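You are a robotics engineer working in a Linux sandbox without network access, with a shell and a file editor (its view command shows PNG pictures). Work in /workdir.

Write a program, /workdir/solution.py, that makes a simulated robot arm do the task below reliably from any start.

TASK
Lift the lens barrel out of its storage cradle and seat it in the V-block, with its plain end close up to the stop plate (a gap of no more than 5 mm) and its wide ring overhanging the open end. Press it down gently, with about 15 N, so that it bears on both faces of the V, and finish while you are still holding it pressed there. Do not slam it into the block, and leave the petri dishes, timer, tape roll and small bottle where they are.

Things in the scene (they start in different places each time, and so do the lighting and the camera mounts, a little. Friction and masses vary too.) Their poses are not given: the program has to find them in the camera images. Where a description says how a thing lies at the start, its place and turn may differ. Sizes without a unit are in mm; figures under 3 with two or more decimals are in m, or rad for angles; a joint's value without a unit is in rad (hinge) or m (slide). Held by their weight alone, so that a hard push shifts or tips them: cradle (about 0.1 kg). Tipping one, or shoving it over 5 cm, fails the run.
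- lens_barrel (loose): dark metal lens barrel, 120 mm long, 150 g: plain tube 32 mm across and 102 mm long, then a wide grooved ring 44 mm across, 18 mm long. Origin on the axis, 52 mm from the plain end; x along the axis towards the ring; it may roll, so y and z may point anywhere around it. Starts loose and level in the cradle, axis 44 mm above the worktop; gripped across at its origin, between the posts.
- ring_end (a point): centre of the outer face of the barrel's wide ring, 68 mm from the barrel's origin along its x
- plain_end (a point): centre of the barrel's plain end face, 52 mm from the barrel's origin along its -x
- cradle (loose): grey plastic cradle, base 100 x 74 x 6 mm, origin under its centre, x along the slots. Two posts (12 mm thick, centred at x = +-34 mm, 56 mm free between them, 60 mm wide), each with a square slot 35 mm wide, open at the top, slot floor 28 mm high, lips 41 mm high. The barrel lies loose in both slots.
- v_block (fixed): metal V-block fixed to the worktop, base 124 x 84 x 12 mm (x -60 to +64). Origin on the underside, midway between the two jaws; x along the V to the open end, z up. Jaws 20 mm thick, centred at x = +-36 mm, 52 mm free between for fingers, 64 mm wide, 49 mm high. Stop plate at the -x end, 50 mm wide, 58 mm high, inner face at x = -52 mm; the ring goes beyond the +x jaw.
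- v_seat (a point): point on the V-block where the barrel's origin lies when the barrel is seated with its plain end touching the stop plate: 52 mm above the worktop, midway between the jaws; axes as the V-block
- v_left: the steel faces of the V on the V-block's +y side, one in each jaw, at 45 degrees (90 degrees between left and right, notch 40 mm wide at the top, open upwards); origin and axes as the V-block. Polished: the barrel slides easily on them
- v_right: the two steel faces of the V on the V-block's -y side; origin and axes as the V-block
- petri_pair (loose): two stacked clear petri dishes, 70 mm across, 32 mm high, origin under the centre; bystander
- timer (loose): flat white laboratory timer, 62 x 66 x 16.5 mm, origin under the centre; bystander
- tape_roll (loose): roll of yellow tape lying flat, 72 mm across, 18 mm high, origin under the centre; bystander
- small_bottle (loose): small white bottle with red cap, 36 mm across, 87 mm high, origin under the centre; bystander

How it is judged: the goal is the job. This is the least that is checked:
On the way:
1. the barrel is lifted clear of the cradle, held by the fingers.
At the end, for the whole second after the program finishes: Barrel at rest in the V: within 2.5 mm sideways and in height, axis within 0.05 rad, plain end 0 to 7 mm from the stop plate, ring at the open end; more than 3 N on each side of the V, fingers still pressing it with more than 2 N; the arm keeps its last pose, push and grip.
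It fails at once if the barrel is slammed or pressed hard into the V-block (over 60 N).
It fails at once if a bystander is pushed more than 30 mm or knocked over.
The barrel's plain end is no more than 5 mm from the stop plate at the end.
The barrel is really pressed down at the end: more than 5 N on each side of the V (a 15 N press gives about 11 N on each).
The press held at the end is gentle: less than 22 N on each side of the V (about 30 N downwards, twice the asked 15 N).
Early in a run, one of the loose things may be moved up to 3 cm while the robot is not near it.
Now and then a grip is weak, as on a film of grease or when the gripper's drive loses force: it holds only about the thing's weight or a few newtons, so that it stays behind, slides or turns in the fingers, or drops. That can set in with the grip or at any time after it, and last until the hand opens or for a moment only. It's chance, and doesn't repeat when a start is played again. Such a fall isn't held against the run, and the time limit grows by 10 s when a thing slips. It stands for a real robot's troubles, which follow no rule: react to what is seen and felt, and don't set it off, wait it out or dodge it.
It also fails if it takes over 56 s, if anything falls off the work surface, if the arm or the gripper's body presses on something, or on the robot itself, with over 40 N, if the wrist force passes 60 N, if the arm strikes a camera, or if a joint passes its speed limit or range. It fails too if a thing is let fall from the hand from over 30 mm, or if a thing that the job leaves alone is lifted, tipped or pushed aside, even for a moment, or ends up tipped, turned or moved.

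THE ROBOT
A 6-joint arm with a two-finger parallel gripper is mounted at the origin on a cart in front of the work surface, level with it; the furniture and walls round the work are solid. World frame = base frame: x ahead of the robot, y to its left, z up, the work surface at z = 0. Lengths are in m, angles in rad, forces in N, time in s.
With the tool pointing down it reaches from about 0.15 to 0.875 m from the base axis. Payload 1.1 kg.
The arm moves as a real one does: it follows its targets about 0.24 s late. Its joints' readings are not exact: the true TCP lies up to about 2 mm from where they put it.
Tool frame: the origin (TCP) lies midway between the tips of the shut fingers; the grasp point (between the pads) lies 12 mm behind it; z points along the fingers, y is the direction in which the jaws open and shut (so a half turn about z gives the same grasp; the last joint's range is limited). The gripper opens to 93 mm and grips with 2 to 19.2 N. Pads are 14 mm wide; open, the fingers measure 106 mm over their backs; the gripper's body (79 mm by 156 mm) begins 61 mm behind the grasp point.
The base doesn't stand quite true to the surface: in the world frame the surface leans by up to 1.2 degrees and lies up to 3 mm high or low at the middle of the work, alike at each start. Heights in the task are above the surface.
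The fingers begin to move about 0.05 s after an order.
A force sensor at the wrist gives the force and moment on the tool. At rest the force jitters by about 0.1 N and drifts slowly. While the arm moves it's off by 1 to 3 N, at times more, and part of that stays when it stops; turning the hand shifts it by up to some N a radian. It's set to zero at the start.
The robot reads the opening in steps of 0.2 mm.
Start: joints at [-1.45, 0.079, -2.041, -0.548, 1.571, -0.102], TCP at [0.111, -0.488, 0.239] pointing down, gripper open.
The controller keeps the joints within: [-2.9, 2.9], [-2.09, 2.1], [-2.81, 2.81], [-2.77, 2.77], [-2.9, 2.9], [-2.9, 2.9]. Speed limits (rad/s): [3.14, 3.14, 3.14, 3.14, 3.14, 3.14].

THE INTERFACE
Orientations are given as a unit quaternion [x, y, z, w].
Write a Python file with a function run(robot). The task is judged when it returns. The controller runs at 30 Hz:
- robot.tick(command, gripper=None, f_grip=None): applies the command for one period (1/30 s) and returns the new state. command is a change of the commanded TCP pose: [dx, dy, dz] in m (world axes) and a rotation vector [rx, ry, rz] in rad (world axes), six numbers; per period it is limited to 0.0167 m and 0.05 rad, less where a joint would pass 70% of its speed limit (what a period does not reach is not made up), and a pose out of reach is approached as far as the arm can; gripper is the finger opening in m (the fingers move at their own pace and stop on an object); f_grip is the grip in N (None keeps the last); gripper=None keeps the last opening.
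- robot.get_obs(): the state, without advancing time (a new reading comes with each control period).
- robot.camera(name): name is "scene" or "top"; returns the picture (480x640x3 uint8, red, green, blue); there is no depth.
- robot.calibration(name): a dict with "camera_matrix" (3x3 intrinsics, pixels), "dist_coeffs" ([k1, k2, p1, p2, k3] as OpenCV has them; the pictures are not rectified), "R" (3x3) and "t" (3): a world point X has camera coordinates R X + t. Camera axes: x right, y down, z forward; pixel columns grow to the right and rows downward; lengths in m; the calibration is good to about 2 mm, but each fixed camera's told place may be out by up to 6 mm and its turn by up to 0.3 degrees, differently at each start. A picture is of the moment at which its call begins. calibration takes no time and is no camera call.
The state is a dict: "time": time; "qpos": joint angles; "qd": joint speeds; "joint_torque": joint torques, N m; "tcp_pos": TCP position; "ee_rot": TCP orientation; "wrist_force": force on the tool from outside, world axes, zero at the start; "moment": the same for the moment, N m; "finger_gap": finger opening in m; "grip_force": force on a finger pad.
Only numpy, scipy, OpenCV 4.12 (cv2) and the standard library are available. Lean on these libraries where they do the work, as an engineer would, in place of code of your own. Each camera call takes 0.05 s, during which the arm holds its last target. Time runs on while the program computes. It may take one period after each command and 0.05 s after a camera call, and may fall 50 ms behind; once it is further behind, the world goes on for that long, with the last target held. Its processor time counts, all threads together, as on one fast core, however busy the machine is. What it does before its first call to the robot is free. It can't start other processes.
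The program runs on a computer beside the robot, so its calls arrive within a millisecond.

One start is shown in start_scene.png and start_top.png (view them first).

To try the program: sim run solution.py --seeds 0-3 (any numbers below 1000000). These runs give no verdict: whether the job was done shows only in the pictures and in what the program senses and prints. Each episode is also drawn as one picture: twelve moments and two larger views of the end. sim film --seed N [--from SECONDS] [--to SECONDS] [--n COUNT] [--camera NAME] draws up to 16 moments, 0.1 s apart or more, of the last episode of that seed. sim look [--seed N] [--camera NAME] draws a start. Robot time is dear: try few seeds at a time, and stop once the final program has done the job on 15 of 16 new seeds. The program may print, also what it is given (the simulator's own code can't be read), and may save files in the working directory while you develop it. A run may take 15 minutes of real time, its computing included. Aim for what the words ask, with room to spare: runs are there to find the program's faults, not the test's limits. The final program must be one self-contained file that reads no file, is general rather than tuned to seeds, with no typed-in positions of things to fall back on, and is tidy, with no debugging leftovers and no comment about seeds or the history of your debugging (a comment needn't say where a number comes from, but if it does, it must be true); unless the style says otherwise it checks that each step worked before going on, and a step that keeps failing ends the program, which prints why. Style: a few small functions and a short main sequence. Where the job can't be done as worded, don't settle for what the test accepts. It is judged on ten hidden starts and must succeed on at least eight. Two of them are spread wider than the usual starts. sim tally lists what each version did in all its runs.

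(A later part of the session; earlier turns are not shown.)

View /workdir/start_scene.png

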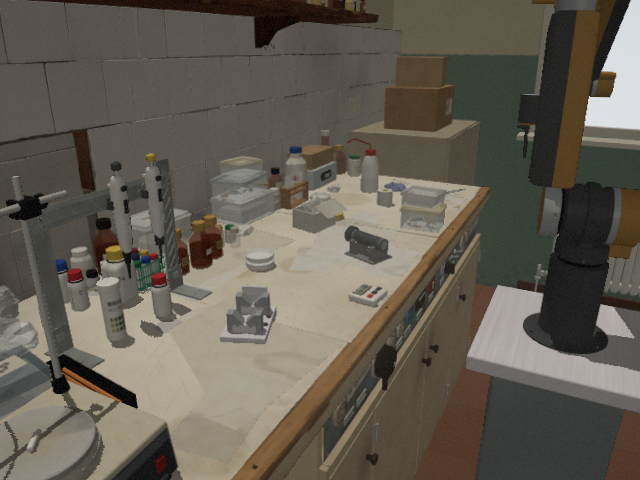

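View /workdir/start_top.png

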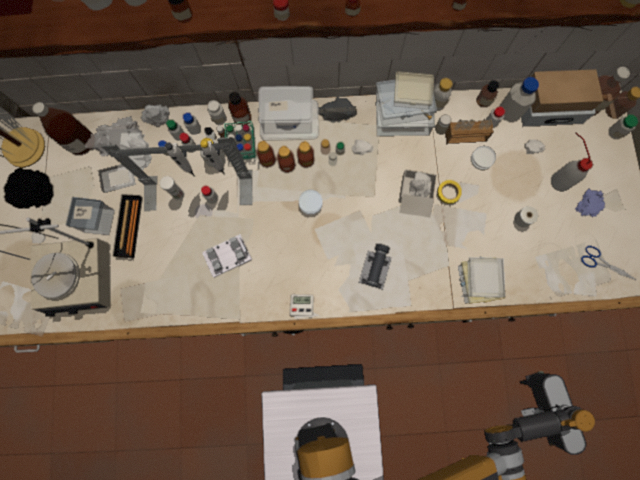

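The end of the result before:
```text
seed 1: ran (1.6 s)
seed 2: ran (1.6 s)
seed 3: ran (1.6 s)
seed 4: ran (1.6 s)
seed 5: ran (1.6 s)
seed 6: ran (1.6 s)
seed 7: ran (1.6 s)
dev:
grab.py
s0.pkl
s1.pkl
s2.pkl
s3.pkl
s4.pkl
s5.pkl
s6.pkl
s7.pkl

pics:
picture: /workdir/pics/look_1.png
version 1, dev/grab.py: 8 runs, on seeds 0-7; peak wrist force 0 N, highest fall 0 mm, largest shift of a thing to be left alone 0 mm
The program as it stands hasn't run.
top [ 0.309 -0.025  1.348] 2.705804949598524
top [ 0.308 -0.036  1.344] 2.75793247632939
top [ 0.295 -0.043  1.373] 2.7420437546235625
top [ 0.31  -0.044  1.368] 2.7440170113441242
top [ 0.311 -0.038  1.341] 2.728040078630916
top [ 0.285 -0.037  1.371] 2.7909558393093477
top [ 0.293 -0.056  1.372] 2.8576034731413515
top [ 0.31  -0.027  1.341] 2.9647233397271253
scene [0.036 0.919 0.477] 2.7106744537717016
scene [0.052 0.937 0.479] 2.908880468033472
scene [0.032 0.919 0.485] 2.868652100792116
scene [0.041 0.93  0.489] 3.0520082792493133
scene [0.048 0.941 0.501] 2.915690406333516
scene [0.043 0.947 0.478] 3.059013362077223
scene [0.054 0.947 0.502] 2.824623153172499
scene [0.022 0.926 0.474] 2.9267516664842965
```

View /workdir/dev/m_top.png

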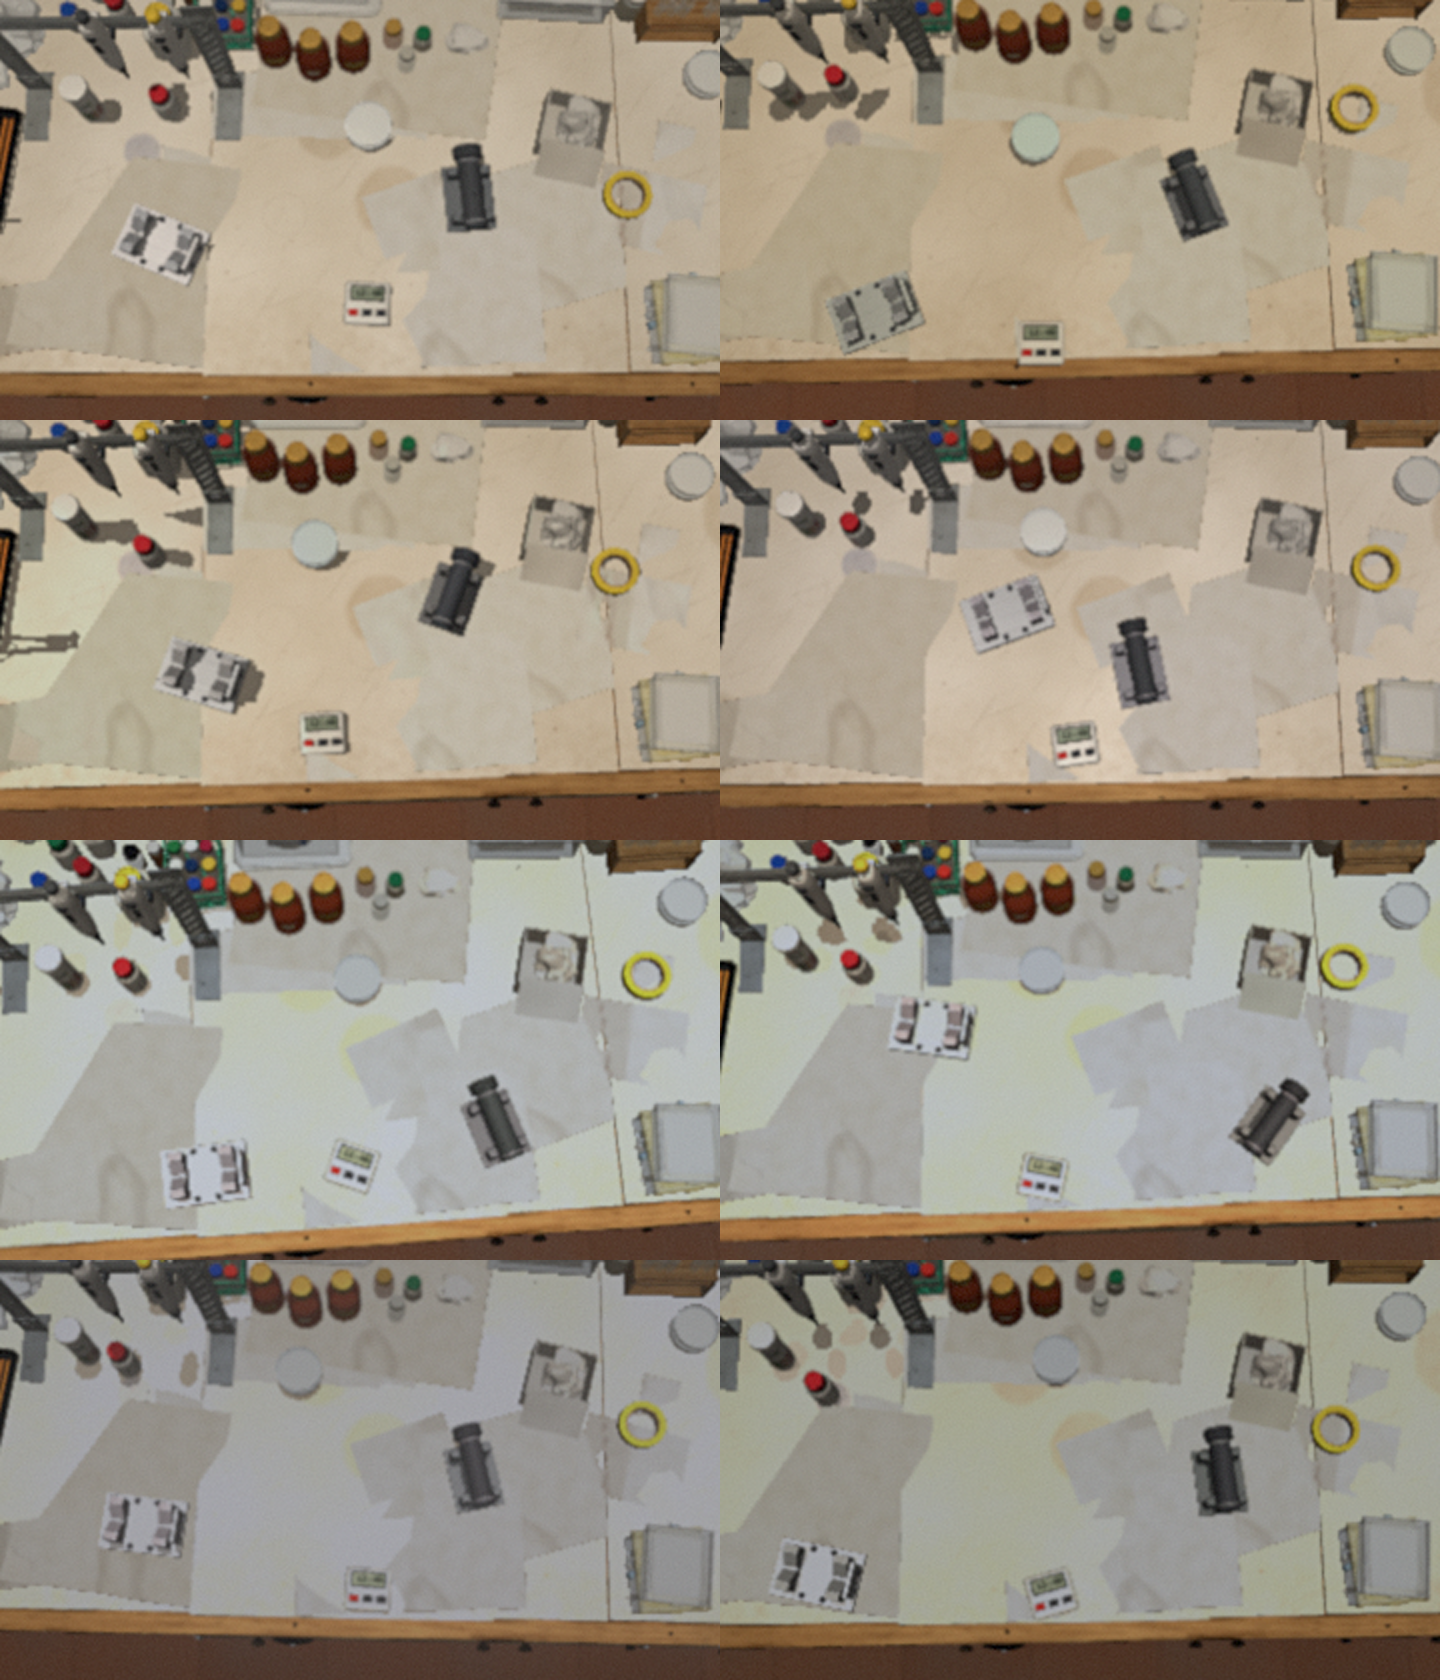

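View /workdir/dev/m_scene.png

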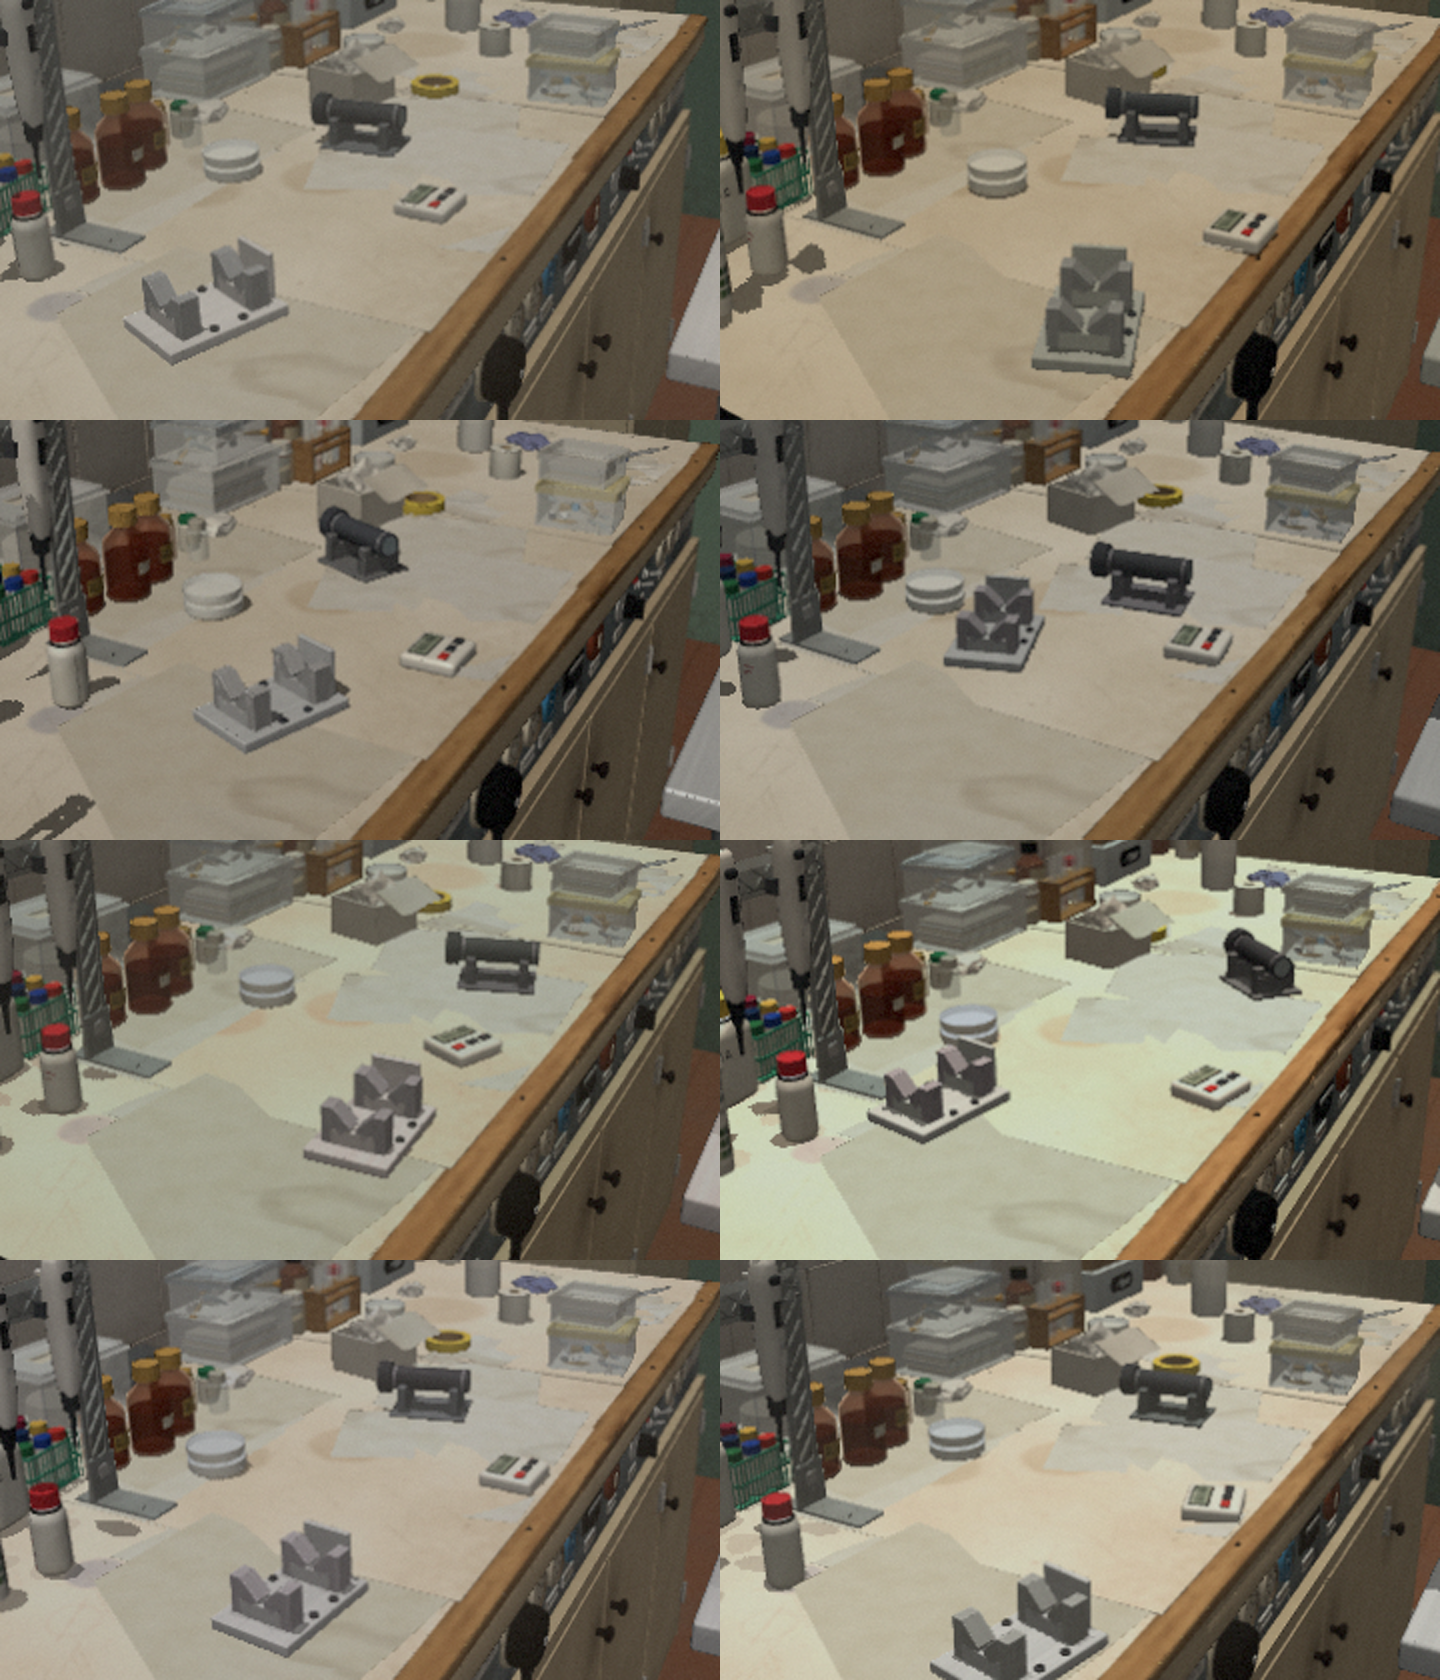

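```bash
cd /workdir; cat > dev/z.py <<'E'
import pickle,cv2,numpy as np
def crop(s,cam,x,y,r,k):
    d=pickle.load(open(f'dev/s{s}.pkl','rb'));im=np.mean(d[cam][1],0).astype(np.uint8)[...,::-1]
    return cv2.resize(im[y-r:y+r,x-r:x+r],(500,500),interpolation=cv2.INTER_NEAREST)
cv2.imwrite('dev/z.png',np.vstack([np.hstack([crop(0,'top',221,252,31,8),crop(0,'scene',233,320,50,5),crop(1,'scene',314,325,50,5)]),
np.hstack([crop(0,'top',374,225,31,8),crop(0,'scene',311,232,31,5),crop(3,'top',350,252,31,8)])]))
E
python3 dev/z.py
```

View /workdir/dev/z.png

View /workdir/pics/look_1.png

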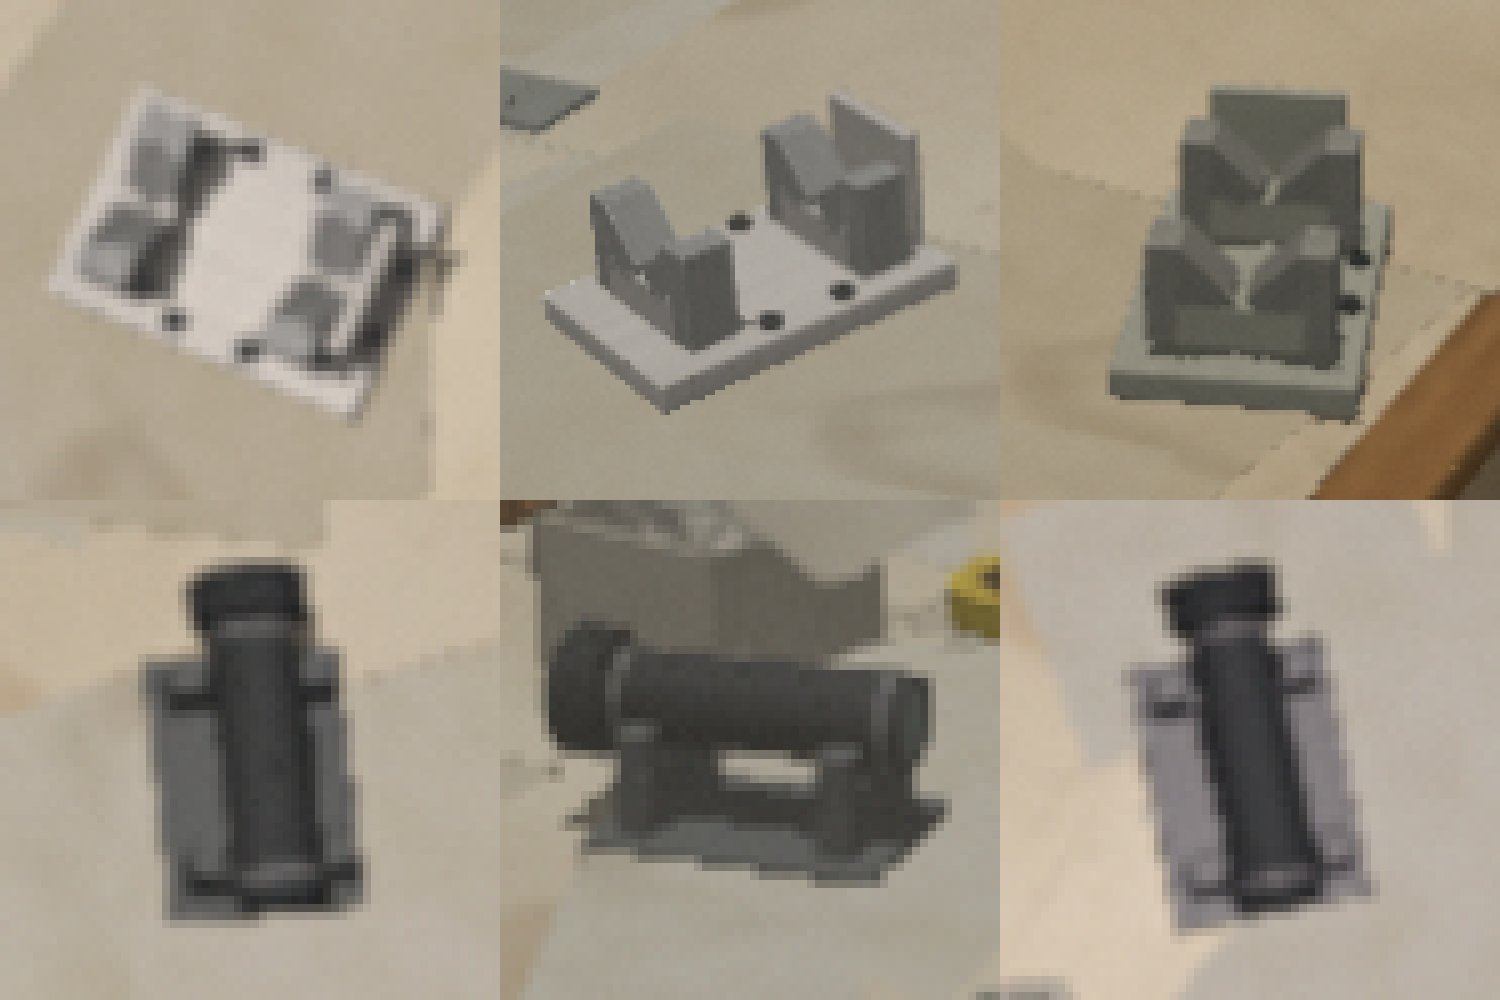

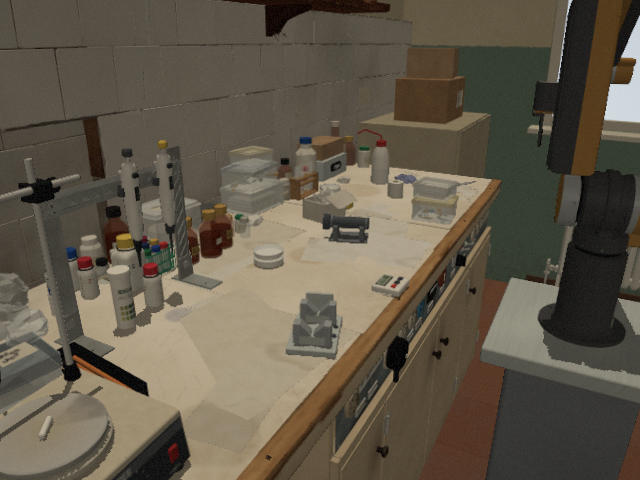

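```bash
cd /workdir; cat > dev/vis.py <<'E'
import itertools
from collections import namedtuple

import cv2
import numpy as np
from scipy.ndimage import maximum_filter
from scipy.spatial import ConvexHull
from scipy.spatial.transform import Rotation

cv2.setNumThreads(1)
MM = 1e-3
UP = np.array([0.0, 0.0, 1.0])
CRADLE_HEIGHT, SEAT_HEIGHT, LYING_HEIGHT = 44 * MM, 52 * MM, 19 * MM   # of the barrel's axis
SEARCH_X, SEARCH_Y, MAP_STEP = (0.28, 0.82), (-0.62, 0.62), 2.5 * MM

Pose = namedtuple("Pose", "p R")
Fit = namedtuple("Fit", "pose score shifts")


def turn(rotvec):
    return Rotation.from_rotvec(rotvec).as_matrix()


def level(x, y, z, yaw):
    return Pose(np.array([x, y, z]), turn(yaw * UP))


# ---------------------------------------------------------------- shapes

def box(x, y, z):
    return list(itertools.product(x, y, z))


def tube(x, radius):
    angles = np.linspace(0, 2 * np.pi, 24, endpoint=False)
    return [(end, radius * np.cos(a), radius * np.sin(a)) for end in x for a in angles]


class Shape:
    """A union of convex parts (corners in mm) with points spread along their edges.
    A dark shape is matched by its outline only, any other by its creases too."""

    def __init__(self, parts, dark):
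        self.dark, self.planes, rows = dark, [], []
        for corners in parts:
            hull = ConvexHull(np.array(corners) * MM)
            self.planes.append(np.unique(hull.equations.round(7), axis=0))
            for face, slot in np.ndindex(hull.neighbors.shape):
                other = hull.neighbors[face, slot]
                n1, n2 = hull.equations[[face, other], :3]
                if other > face and n1 @ n2 < 0.999:
                    a, b = hull.points[np.delete(hull.simplices[face], slot)]
                    length = np.linalg.norm(b - a)
                    count = max(1, round(length / (4 * MM)))
                    rows += [(a + (b - a) * (i + 0.5) / count, (b - a) / length, n1, n2)
                             for i in range(count)]
        self.points, self.along, self.n1, self.n2 = np.transpose(rows, (1, 0, 2))

    def visible(self, eye):
        """Indices of the edge points that show from `eye`, given in the shape's frame."""
        rays = eye - self.points
        front1, front2 = (np.sum(rays * n, 1) > 0 for n in (self.n1, self.n2))
        index = np.flatnonzero(front1 != front2 if self.dark else front1 | front2)
        rays = rays[index]
        starts = self.points[index] + 0.2 * MM * (self.n1 + self.n2)[index] + 1e-3 * rays
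        clear = np.ones(len(index), bool)
        for planes in self.planes:
            rate = rays @ planes[:, :3].T + 1e-12
            cross = -(starts @ planes[:, :3].T + planes[:, 3]) / rate
            enter = np.where(rate < 0, cross, -np.inf).max(1)
            leave = np.where(rate > 0, cross, np.inf).min(1)
            clear &= (enter > leave) | (leave < (-np.inf if self.dark else 0))
        return index[clear]


HALF_JAW = [(0, 12), (32, 12), (32, 49), (20, 49), (0, 29)]
BLOCK = Shape([box((-60, 64), (-42, 42), (0, 12)), box((-58, -52), (-25, 25), (12, 58))]
              + [[(x + dx, side * y, z) for dx in (-10, 10) for y, z in HALF_JAW]
                 for x in (-36, 36) for side in (-1, 1)], dark=False)
BARREL = Shape([tube((-52, 50), 16), tube((50, 68), 22)], dark=True)


def block_pattern(x, y):
    """Brightness of the block's base seen from above, and where it counts (x, y in mm)."""
    shade = np.where((abs(abs(x) - 38) < 12) & (abs(y) < 32), 0.6, 1.0)
    shade[np.hypot(abs(x) - 16, abs(y) - 34) < 4] = 0
    return shade, (abs(x) < 48) & (abs(y) < 42)


def barrel_pattern(x, y):
    radius = np.where(x > 50, 22, 16)
    inside = (abs(x - 8) < 60) & (abs(y) < radius)
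    return 1.0 - inside, (abs(x - 8) < 70) & (abs(y) < radius + 10)


# ---------------------------------------------------------------- vision

class View:
    """A camera's picture, as log brightness so that the lighting matters little."""

    def __init__(self, robot, name, frames=2):
        calibration = robot.calibration(name)
        self.K, self.dist, self.R, self.t = (
            np.asarray(calibration[key], float) for key in ("camera_matrix", "dist_coeffs", "R", "t"))
        self.eye = -self.R.T @ self.t
        picture = np.mean([robot.camera(name) for _ in range(frames)], axis=0, dtype=np.float32)
        self.grey = cv2.log(cv2.cvtColor(picture, cv2.COLOR_RGB2GRAY) + 10)
        smooth = cv2.GaussianBlur(self.grey, (0, 0), 0.6)
        self.gradient = cv2.merge([cv2.Scharr(smooth, -1, dx, 1 - dx, scale=1 / 32) for dx in (1, 0)])

    def project(self, points):
        cam = points @ self.R.T + self.t
        xy = cam[..., :2] / cam[..., 2:]
        r2 = np.sum(xy ** 2, -1, keepdims=True)
        k1, k2, p1, p2, k3 = self.dist
        xy = xy * (1 + r2 * (k1 + r2 * (k2 + r2 * k3)) + 2 * (xy @ [p2, p1])[..., None]) + r2 * [p2, p1]
        return xy @ self.K[:2, :2].T + self.K[:2, 2]

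    def edges(self, shape, pose):
        """The shape's visible edge points: in its own frame, in the picture, and outward normals there."""
        index = shape.visible((self.eye - pose.p) @ pose.R)
        local = shape.points[index]
        pixels, ahead, outside = (self.project((local + MM * step) @ pose.R.T + pose.p)
                                  for step in (0, shape.along[index], (shape.n1 + shape.n2)[index]))
        normals = (ahead - pixels) @ [[0, 1], [-1, 0]]
        normals *= np.where(np.sum(normals * (outside - pixels), 1) < 0, -1, 1)[:, None]
        return local, pixels, normals / (np.linalg.norm(normals, axis=1, keepdims=True) + 1e-9)

    def contrast(self, shape, pixels, normals):
        """Brightness step across the edges, for pixels of shape (tries, points, 2)."""
        gradient = cv2.remap(self.gradient, pixels.astype(np.float32), None, cv2.INTER_LINEAR)
        across = gradient[..., 0] * normals[:, 0] + gradient[..., 1] * normals[:, 1]
        along = gradient[..., 0] * normals[:, 1] - gradient[..., 1] * normals[:, 0]
        return np.maximum((across if shape.dark else abs(across)) - 0.5 * abs(along), 0)

    def best_shift(self, shape, pose, reach, around=(0, 0)):
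        """Score (0 to 1) and pixel shift of the best match of the shape within `reach` pixels."""
        _, pixels, normals = self.edges(shape, pose)
        shifts = np.mgrid[-reach:reach + 1, -reach:reach + 1].reshape(2, -1).T + around
        contrast = self.contrast(shape, pixels + shifts[:, None], normals)
        scores = np.mean(contrast / (contrast + (0.08 if shape.dark else 0.03)), axis=1)
        return scores.max(), shifts[scores.argmax()]

    def match(self, shape, pose, shift, reach):
        """Edge points with the place of the strongest step on each one's normal, and its weight."""
        local, pixels, normals = self.edges(shape, pose)
        steps = np.arange(-reach, reach + 0.01, 0.25)
        contrast = self.contrast(shape, pixels + shift + steps[:, None, None] * normals, normals)
        peak = contrast.max(0)
        share = np.maximum(contrast - 0.7 * peak, 0) + 1e-9
        found = pixels + shift + (steps @ share / share.sum(0))[:, None] * normals
        return local, found, normals, peak / (peak + 0.05)


def candidates(top, pattern, height, count):
    """Level poses at which the pattern correlates best with a map made from the top picture."""
    xs, ys = np.arange(*SEARCH_X, MAP_STEP), np.arange(*SEARCH_Y, MAP_STEP)
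    grid = np.stack(np.meshgrid(xs, ys, [height], indexing="ij"), -1)[:, :, 0]
    plan = cv2.remap(top.grey, top.project(grid).astype(np.float32), None, cv2.INTER_LINEAR)
    plan -= plan.mean()
    u, v = np.mgrid[-34:35, -34:35] * MAP_STEP / MM
    yaws, scores = np.radians(np.arange(0, 180, 7.5)), []
    for yaw in yaws:
        shade, mask = pattern(u * np.cos(yaw) + v * np.sin(yaw), v * np.cos(yaw) - u * np.sin(yaw))
        kernel, mask = mask * (shade - shade[mask].mean()), mask / mask.sum()
        spread = cv2.filter2D(plan ** 2, -1, mask) - cv2.filter2D(plan, -1, mask) ** 2
        scores.append(cv2.filter2D(plan, -1, kernel) / np.sqrt(abs(spread) + 0.01))
    best, best_yaw = np.max(scores, 0), yaws[np.argmax(scores, 0)]
    peaks = np.argwhere(best == maximum_filter(best, 11))
    peaks = peaks[np.argsort(-best[tuple(peaks.T)])[:count]]
    return [(xs[i], ys[j], best_yaw[i, j]) for i, j in peaks]


def refine(shape, views, guess, spread, shifts, shift_spread=2.0):
    """Fit a pose to the edges in the views. `spread` is how far the guess may be out (three moves
    and three turns, in its own axes); each view may also shift, as its calibration is not exact."""
    def posed(q):
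        return Pose(guess.p + guess.R @ q[:3], guess.R @ turn(q[3:6]))

    scale = np.r_[spread, np.full(2 * len(views), shift_spread)]
    q = np.r_[np.zeros(6), np.ravel(shifts)]
    for reach in (3, 2.5, 2, 1.5, 1.5, 1.5):
        pose, rows, misses = posed(q), [np.diag(1 / scale)], [-q / scale]
        nudged = [posed(q[:6] + 1e-5 * axis) for axis in np.eye(6)]
        for k, view in enumerate(views):
            own = slice(6 + 2 * k, 8 + 2 * k)
            local, found, normals, weight = view.match(shape, pose, q[own], reach)
            pixels = np.array([view.project(local @ R.T + p) for p, R in [pose] + nudged])
            miss = np.sum((found - pixels[0] - q[own]) * normals, 1)
            jacobian = np.zeros((len(local), len(q)))
            jacobian[:, :6] = np.sum((pixels[1:] - pixels[0]) * normals, 2).T / 1e-5
            jacobian[:, own] = normals
            weight = weight / np.hypot(1, 2 * miss / reach)
            rows.append(jacobian * weight[:, None])
            misses.append(miss * weight)
        q = q + np.linalg.lstsq(np.vstack(rows), np.concatenate(misses), rcond=None)[0]
    pose, shifts = posed(q), q[6:].reshape(-1, 2)
    return Fit(pose, np.mean([v.best_shift(shape, pose, 0, s)[0] for v, s in zip(views, shifts)]), shifts)


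def find(shape, views, guesses, spread):
    """The best fit to the (top, scene) views among rough poses."""
    ranked = []
    for guess in guesses:
        scores, shifts = zip(*(view.best_shift(shape, guess, reach) for view, reach in zip(views, (3, 8))))
        ranked.append((sum(scores), guess, shifts))
    ranked.sort(key=lambda entry: -entry[0])
    return max((refine(shape, views, guess, spread, shifts) for _, guess, shifts in ranked[:4]),
               key=lambda fit: fit.score)


def find_block(views):
    guesses = [level(x, y, 0, yaw + flip)
               for x, y, yaw in candidates(views[0], block_pattern, 12 * MM, 8) for flip in (0, np.pi)]
    return find(BLOCK, views, guesses, [0.05, 0.05, 4 * MM, 0.01, 0.01, 0.5])


def find_barrel(views, heights):
    guesses = []
    for height in heights:
        for x, y, yaw in candidates(views[0], barrel_pattern, height, 4):
            guesses += [level(x, y, height, yaw),
                        level(x + 16 * MM * np.cos(yaw), y + 16 * MM * np.sin(yaw), height, yaw + np.pi)]
    return find(BARREL, views, guesses, [0.05, 0.05, 4 * MM, 1e-4, 0.03, 0.5])
E
cat > dev/tv.py <<'E'
import sys,pickle,time;sys.path.insert(0,'dev')
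from vis import *
class Fake:
    def __init__(s,f): s.d=pickle.load(open(f,'rb'));s.i=0
    def calibration(s,n): return s.d[n][0]
    def camera(s,n): s.i+=1; return s.d[n][1][s.i%len(s.d[n][1])]
def draw(v,im,shape,fit,k,r,N=360):
    _,px,_=v.edges(shape,fit.pose);px=px+fit.shifts[k];c=px.mean(0).astype(int)
    z=N/(2*r);M=np.array([[z,0,N/2-z*c[0]],[0,z,N/2-z*c[1]]])
    o=cv2.warpAffine(im[...,::-1].copy(),M,(N,N),flags=cv2.INTER_CUBIC)
    for p in px: cv2.circle(o,tuple((M@[*p,1]).round().astype(int)),1,(0,0,255),-1)
    return o
def desc(f): return f'p{(f.pose.p*1e3).round(1)} ypr{Rotation.from_matrix(f.pose.R).as_euler("ZYX",degrees=True).round(1)} s{f.score:.2f} sh{f.shifts.round(1).ravel()}'
if __name__=='__main__':
  rows=[]
  for s in sys.argv[1:]:
    r=Fake(f'dev/s{s}.pkl');V=[View(r,'top'),View(r,'scene')]
    t=time.process_time();b=find_block(V);t1=time.process_time();c=find_barrel(V,[CRADLE_HEIGHT]);t2=time.process_time()
    print(s,desc(b),'|',desc(c),round(t1-t,2),round(t2-t1,2))
    rows.append(np.hstack([draw(V[k],r.d[n][1][0],sh,f,k,rr) for sh,f in((BLOCK,b),(BARREL,c)) for k,n,rr in((0,'top',32),(1,'scene',50 if sh is BLOCK else 34))]))
  cv2.imwrite('dev/o.png',np.vstack(rows[:5]))
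E
python3 dev/tv.py 0 1 2 5 6 3 4 7
```

View /workdir/dev/o.png

```text
0 p[534.7 274.5  -4. ] ypr[67.5  0.3  0.1] s0.62 sh[-1.8 -1.3  1.7  1.4] | p[ 603.3 -176.1   40.8] ypr[ 4.9  0.2 -0. ] s0.60 sh[-1.1 -1.1  1.4  1.7] 0.72 0.54
1 p[414.  267.3  -0.8] ypr[111.   -0.7   0.3] s0.62 sh[ 0.1  1.6 -0.5  1.5] | p[ 564.4 -183.8   42.4] ypr[ 4.5  3.  -0.1] s0.53 sh[-0.7  1.3 -0.6 -0.1] 0.87 0.69
2 p[509.6 212.3  -5.9] ypr[71.  0.  0.] s0.58 sh[-0.6 -1.   0.4  3.1] | p[ 613.5 -172.8   37.1] ypr[-23.2   0.6  -0. ] s0.57 sh[ 2.3  1.  -1.8  3.9] 0.67 0.66
5 p[632.9 191.9  -3.6] ypr[79.8  0.1  0.2] s0.63 sh[-1.   2.9 -1.5  0.9] | p[ 460.1 -299.1   42.8] ypr[-39.2  -0.    0. ] s0.64 sh[ 0.   1.2 -0.9 -0.2] 0.94 0.73
6 p[481.1 286.2  -2.1] ypr[84.4 -0.   0.2] s0.61 sh[-0.5  2.4 -0.7  0.4] | p[ 564.6 -203.3   43. ] ypr[13.9 -0.2  0. ] s0.61 sh[-0.5  1.7 -1.2 -0. ] 0.95 0.74
3 p[601.   85.6  -1.6] ypr[ 1.101e+02 -1.000e-01  3.000e-01] s0.66 sh[ 0.6  1.5 -0.8  1.2] | p[ 513.6 -113.2   41. ] ypr[10.2  0.   0. ] s0.73 sh[-1.   1.9 -0.9  0.3] 0.92 0.49
4 p[433.2 193.4  -2. ] ypr[93.7 -0.2  0.2] s0.65 sh[-1.3  2.6 -1.1  0.6] | p[ 469.4 -223.1   43.3] ypr[17.7  0.2  0. ] s0.67 sh[-0.6  1.6 -1.  -0.7] 0.7 0.49
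7 p[418.  326.9  -5.2] ypr[77.3 -0.1  0.2] s0.67 sh[-1.1 -0.   1.1  1.8] | p[ 547.6 -253.    41.5] ypr[5.1 0.3 0. ] s0.58 sh[-0.6 -0.7  0.8  1.3] 0.63 0.47
```

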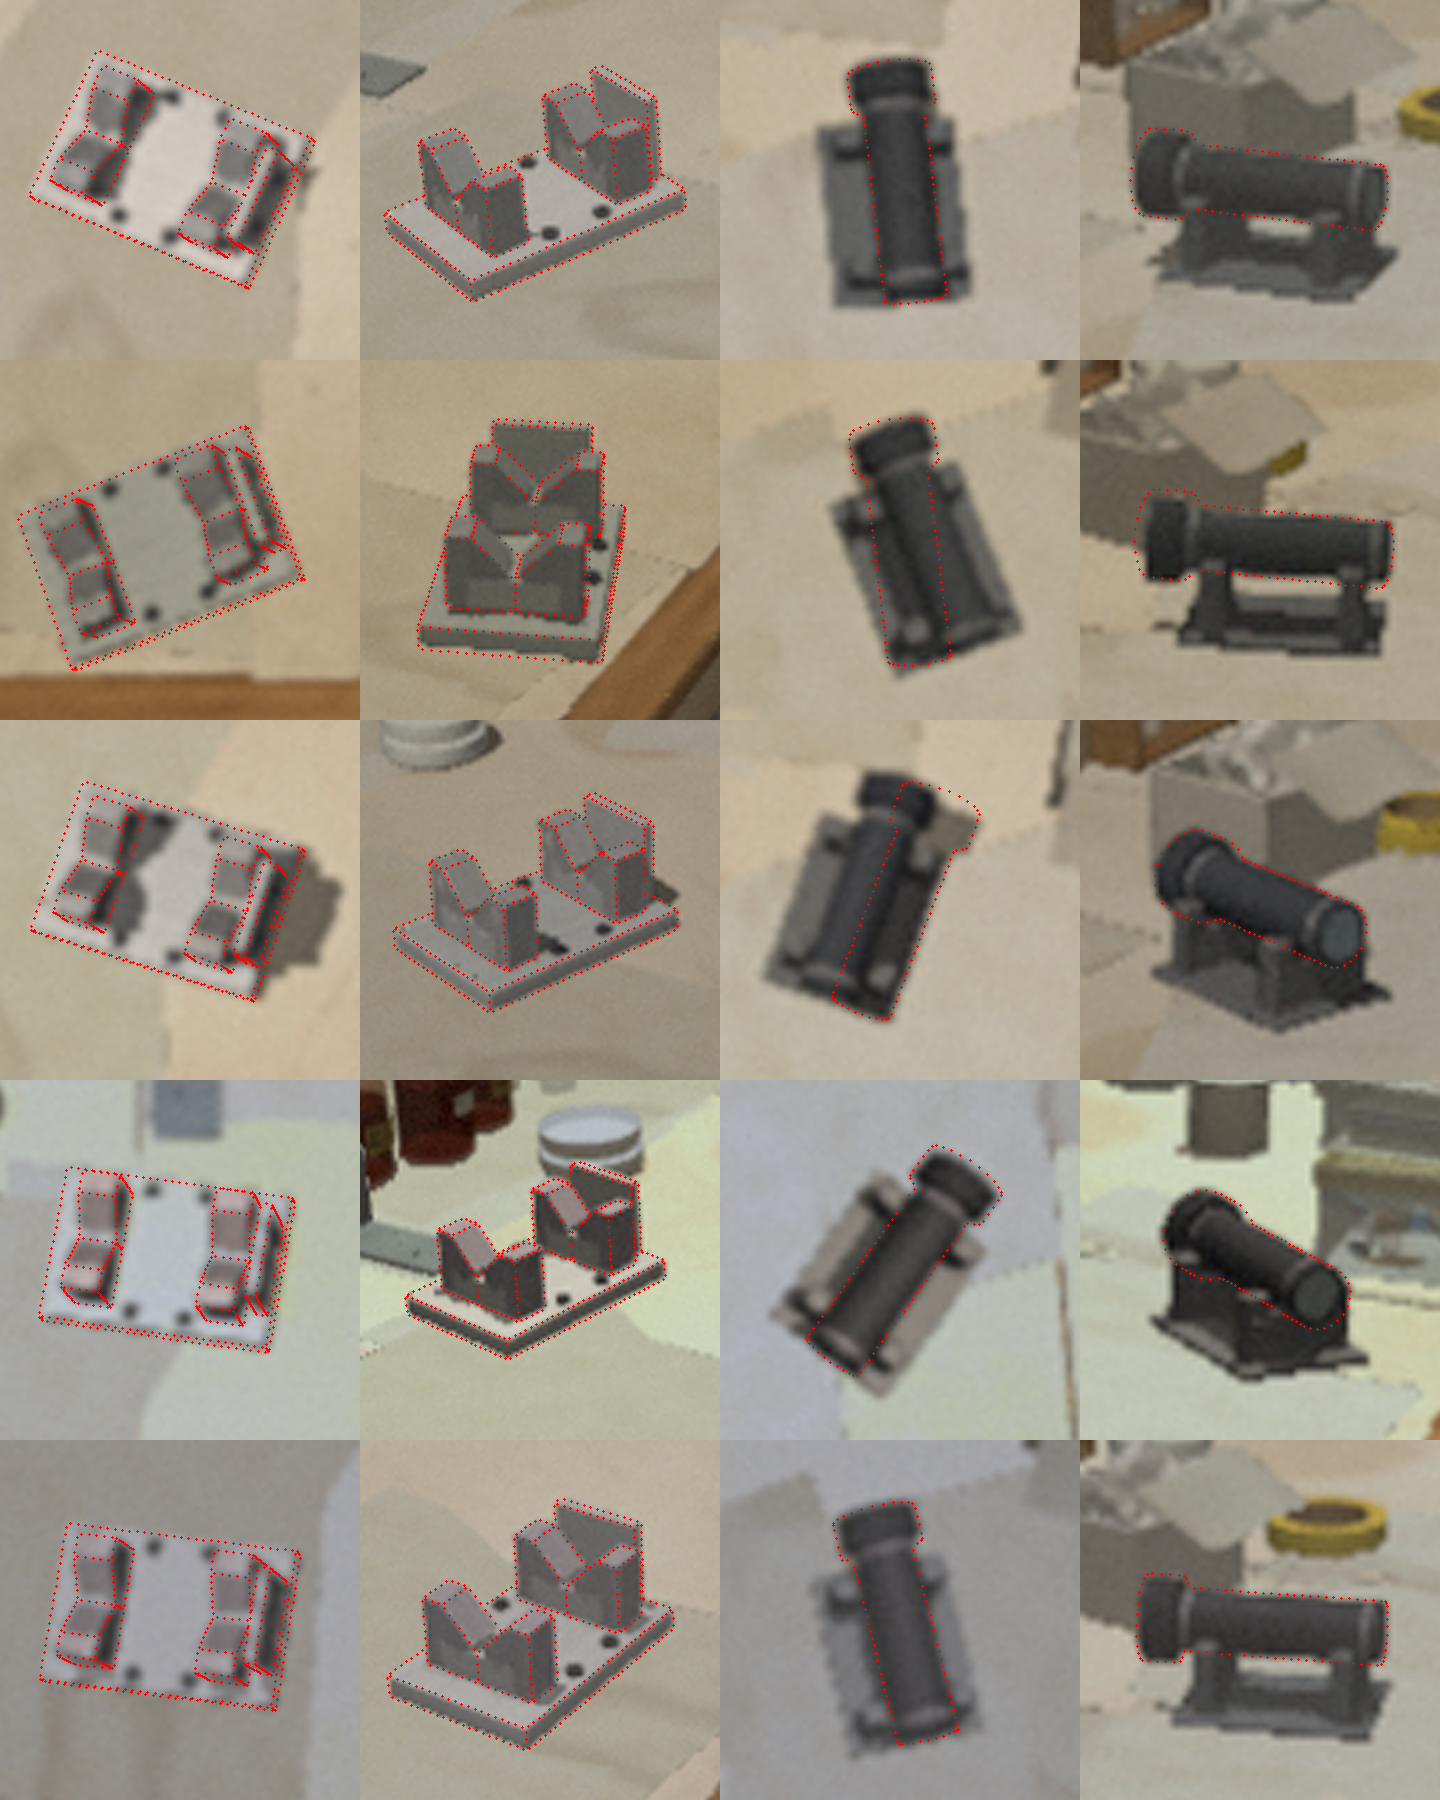

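```bash
cd /workdir; python3 - <<'E'
s=open('dev/vis.py').read()
a=s.index('class Shape:');b=s.index('def block_pattern')
s=s[:a]+'''class Shape:
    """A union of convex parts (corners in mm) with points spread along their edges.
    Dark parts are matched by their outline only, plain ones by their creases too."""

    def __init__(self, plain=(), dark=()):
        self.parts, rows = [], []
        for corners, is_dark in [(part, False) for part in plain] + [(part, True) for part in dark]:
            hull = ConvexHull(np.array(corners) * MM)
            self.parts.append((np.unique(hull.equations.round(7), axis=0), is_dark))
            for face, slot in np.ndindex(hull.neighbors.shape):
                other = hull.neighbors[face, slot]
                n1, n2 = hull.equations[[face, other], :3]
                if other > face and n1 @ n2 < 0.999:
                    a, b = hull.points[np.delete(hull.simplices[face], slot)]
                    length = np.linalg.norm(b - a)
                    count = max(1, round(length / ((3 if is_dark else 5) * MM)))
                    rows += [(a + (b - a) * (i + 0.5) / count, (b - a) / length, n1, n2, is_dark)
                             for i in range(count)]
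        self.points, self.along, self.n1, self.n2, self.dark = map(np.array, zip(*rows))

    def visible(self, eye):
        """Indices of the edge points that show from `eye`, given in the shape's frame."""
        rays = eye - self.points
        rays /= np.linalg.norm(rays, axis=1, keepdims=True)
        front1, front2, end_on = (np.sum(rays * n, 1) for n in (self.n1, self.n2, self.along))
        facing = np.where(self.dark, front1 * front2 < 0, np.maximum(front1, front2) > 0)
        index = np.flatnonzero(facing & (abs(end_on) < 0.93))
        rays = rays[index]
        starts = self.points[index] + 0.2 * MM * (self.n1 + self.n2)[index] + MM * rays
        clear = np.ones(len(index), bool)
        for planes, is_dark in self.parts:
            rate = planes[:, :3] @ rays.T + 1e-12
            cross = -(planes[:, :3] @ starts.T + planes[:, 3:]) / rate
            enter = np.where(rate < 0, cross, -np.inf).max(0)
            leave = np.where(rate > 0, cross, np.inf).min(0)
            clear &= (enter > leave) | (leave < 0) & ~(self.dark[index] & is_dark)
        return index[clear]


HALF_JAW = [(0, 12), (32, 12), (32, 49), (20, 49), (0, 29)]
BLOCK = Shape([box((-60, 64), (-42, 42), (0, 12)), box((-58, -52), (-25, 25), (12, 58))]
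              + [[(x + dx, side * y, z) for dx in (-10, 10) for y, z in HALF_JAW]
                 for x in (-36, 36) for side in (-1, 1)])
TUBES = [tube((-52, 50), 16), tube((50, 68), 22)]
BARREL = Shape(dark=TUBES)
CRADLED_BARREL = Shape([box((-50, 50), (-37, 37), (-44, -38))]
                       + [box((x - 6, x + 6), y, z) for x in (-34, 34)
                          for y, z in (((-30, 30), (-38, -16)), ((-30, -17.5), (-16, -3)), ((17.5, 30), (-16, -3)))],
                       dark=TUBES)


'''+s[b:]
s=s.replace('''

# ---------------------------------------------------------------- vision''','''

def cradled_pattern(x, y):
    shade = barrel_pattern(x, y)[0] * np.where((abs(x) < 50) & (abs(y) < 37), 0.4, 1.0)
    return shade, (abs(x - 8) < 70) & (abs(y) < 46)


# ---------------------------------------------------------------- vision''')
s=s.replace('''in its own frame, in the picture, and outward normals there."""''','''their indices, pixels and outward normals in the picture."""''')
s=s.replace("return local, pixels, normals /","return index, pixels, normals /")
s=s.replace("def contrast(self, shape,","def contrast(self, dark,").replace("(across if shape.dark else abs(across))","np.where(dark, across, abs(across))")
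s=s.replace("_, pixels, normals = self.edges","index, pixels, normals = self.edges").replace("local, pixels, normals = self.edges","index, pixels, normals = self.edges")
s=s.replace("self.contrast(shape,","self.contrast(shape.dark[index],").replace("(0.08 if shape.dark else 0.03)","0.04").replace("return local, found","return shape.points[index], found")
a=s.index('def find_barrel')
s=s[:a]+'''def find_barrel(views, shape, pattern, height):
    guesses = []
    for x, y, yaw in candidates(views[0], pattern, height, 4):
        guesses += [level(x, y, height, yaw + error) for error in (-0.1, 0, 0.1)]
    return find(shape, views, guesses, [0.05, 0.05, 4 * MM, 0.01, 0.01, 0.5])
'''
s=s.replace("np.arange(0, 180, 7.5)","np.arange(0, span, 10)").replace("pattern, height, count):","pattern, height, count, span=360):").replace("12 * MM, 8)","12 * MM, 8, 180)")
open('dev/vis.py','w').write(s)
t=open('dev/tv.py').read()
t=t.replace("find_barrel(V,[CRADLE_HEIGHT])","find_barrel(V,CRADLED_BARREL,cradled_pattern,CRADLE_HEIGHT)").replace("(BARREL,c)","(CRADLED_BARREL,c)")
open('dev/tv.py','w').write(t)
E
OMP_NUM_THREADS=1 python3 dev/tv.py 0 1 2 5 7 6 3 4
```

View /workdir/dev/o.png

```text
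0 p[534.2 274.7  -3.8] ypr[67.4  0.2  0.1] s0.57 sh[-1.7 -1.5  1.6  1.4] | p[ 604.5 -178.4   38.6] ypr[ 5.1 -0.2  0.2] s0.65 sh[-1.9 -1.3  1.7  1.4] 0.52 1.07
1 p[414.1 266.9  -1.3] ypr[110.8  -0.6   0.3] s0.59 sh[-0.1  1.6 -0.6  1.3] | p[ 567.8 -199.6   38.5] ypr[19.7 -0.3  0.2] s0.69 sh[-1.   1.1 -0.7  0.7] 0.63 1.15
2 p[508.9 213.3  -5.6] ypr[71.  -0.1 -0. ] s0.52 sh[-0.4 -1.1  0.3  2.9] | p[ 617.3 -163.1   37. ] ypr[-22.   -0.1   0.2] s0.67 sh[-0.4 -0.9  1.   3. ] 0.68 0.97
5 p[633.1 192.5  -3.5] ypr[79.5  0.1  0.2] s0.60 sh[-0.8  2.5 -1.3  0.8] | p[ 463.4 -301.8   42.4] ypr[-40.   -0.    0.1] s0.67 sh[-0.4  1.9 -1.  -0.3] 0.67 1.1
7 p[416.9 326.8  -4.9] ypr[76.9 -0.1  0.2] s0.63 sh[-1.1 -0.1  0.5  1.8] | p[ 546.8 -254.6   39.5] ypr[ 6.4 -0.   0.1] s0.64 sh[-0.9 -1.1  1.3  1.5] 0.61 1.17
6 p[480.9 286.1  -2.1] ypr[84.2 -0.   0.1] s0.55 sh[-0.5  2.1 -0.8  0.4] | p[ 563.9 -203.    42.5] ypr[13.9  0.   0.1] s0.65 sh[-0.4  1.1 -1.  -0. ] 0.66 1.06
3 p[600.5  85.6  -1.5] ypr[ 1.1e+02 -1.0e-01  1.0e-01] s0.62 sh[ 0.7  1.5 -1.1  1.2] | p[ 511.1 -111.6   41. ] ypr[10.7  0.1 -0.2] s0.68 sh[-0.5  1.2 -0.9  0. ] 0.58 1.0
4 p[432.9 194.   -1.8] ypr[93.6 -0.2  0.2] s0.60 sh[-1.1  2.4 -1.1  0.5] | p[ 470.1 -226.4   41.7] ypr[17.5 -0.   0.1] s0.67 sh[-1.3  2.5 -1.2 -0.7] 0.63 1.04
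```

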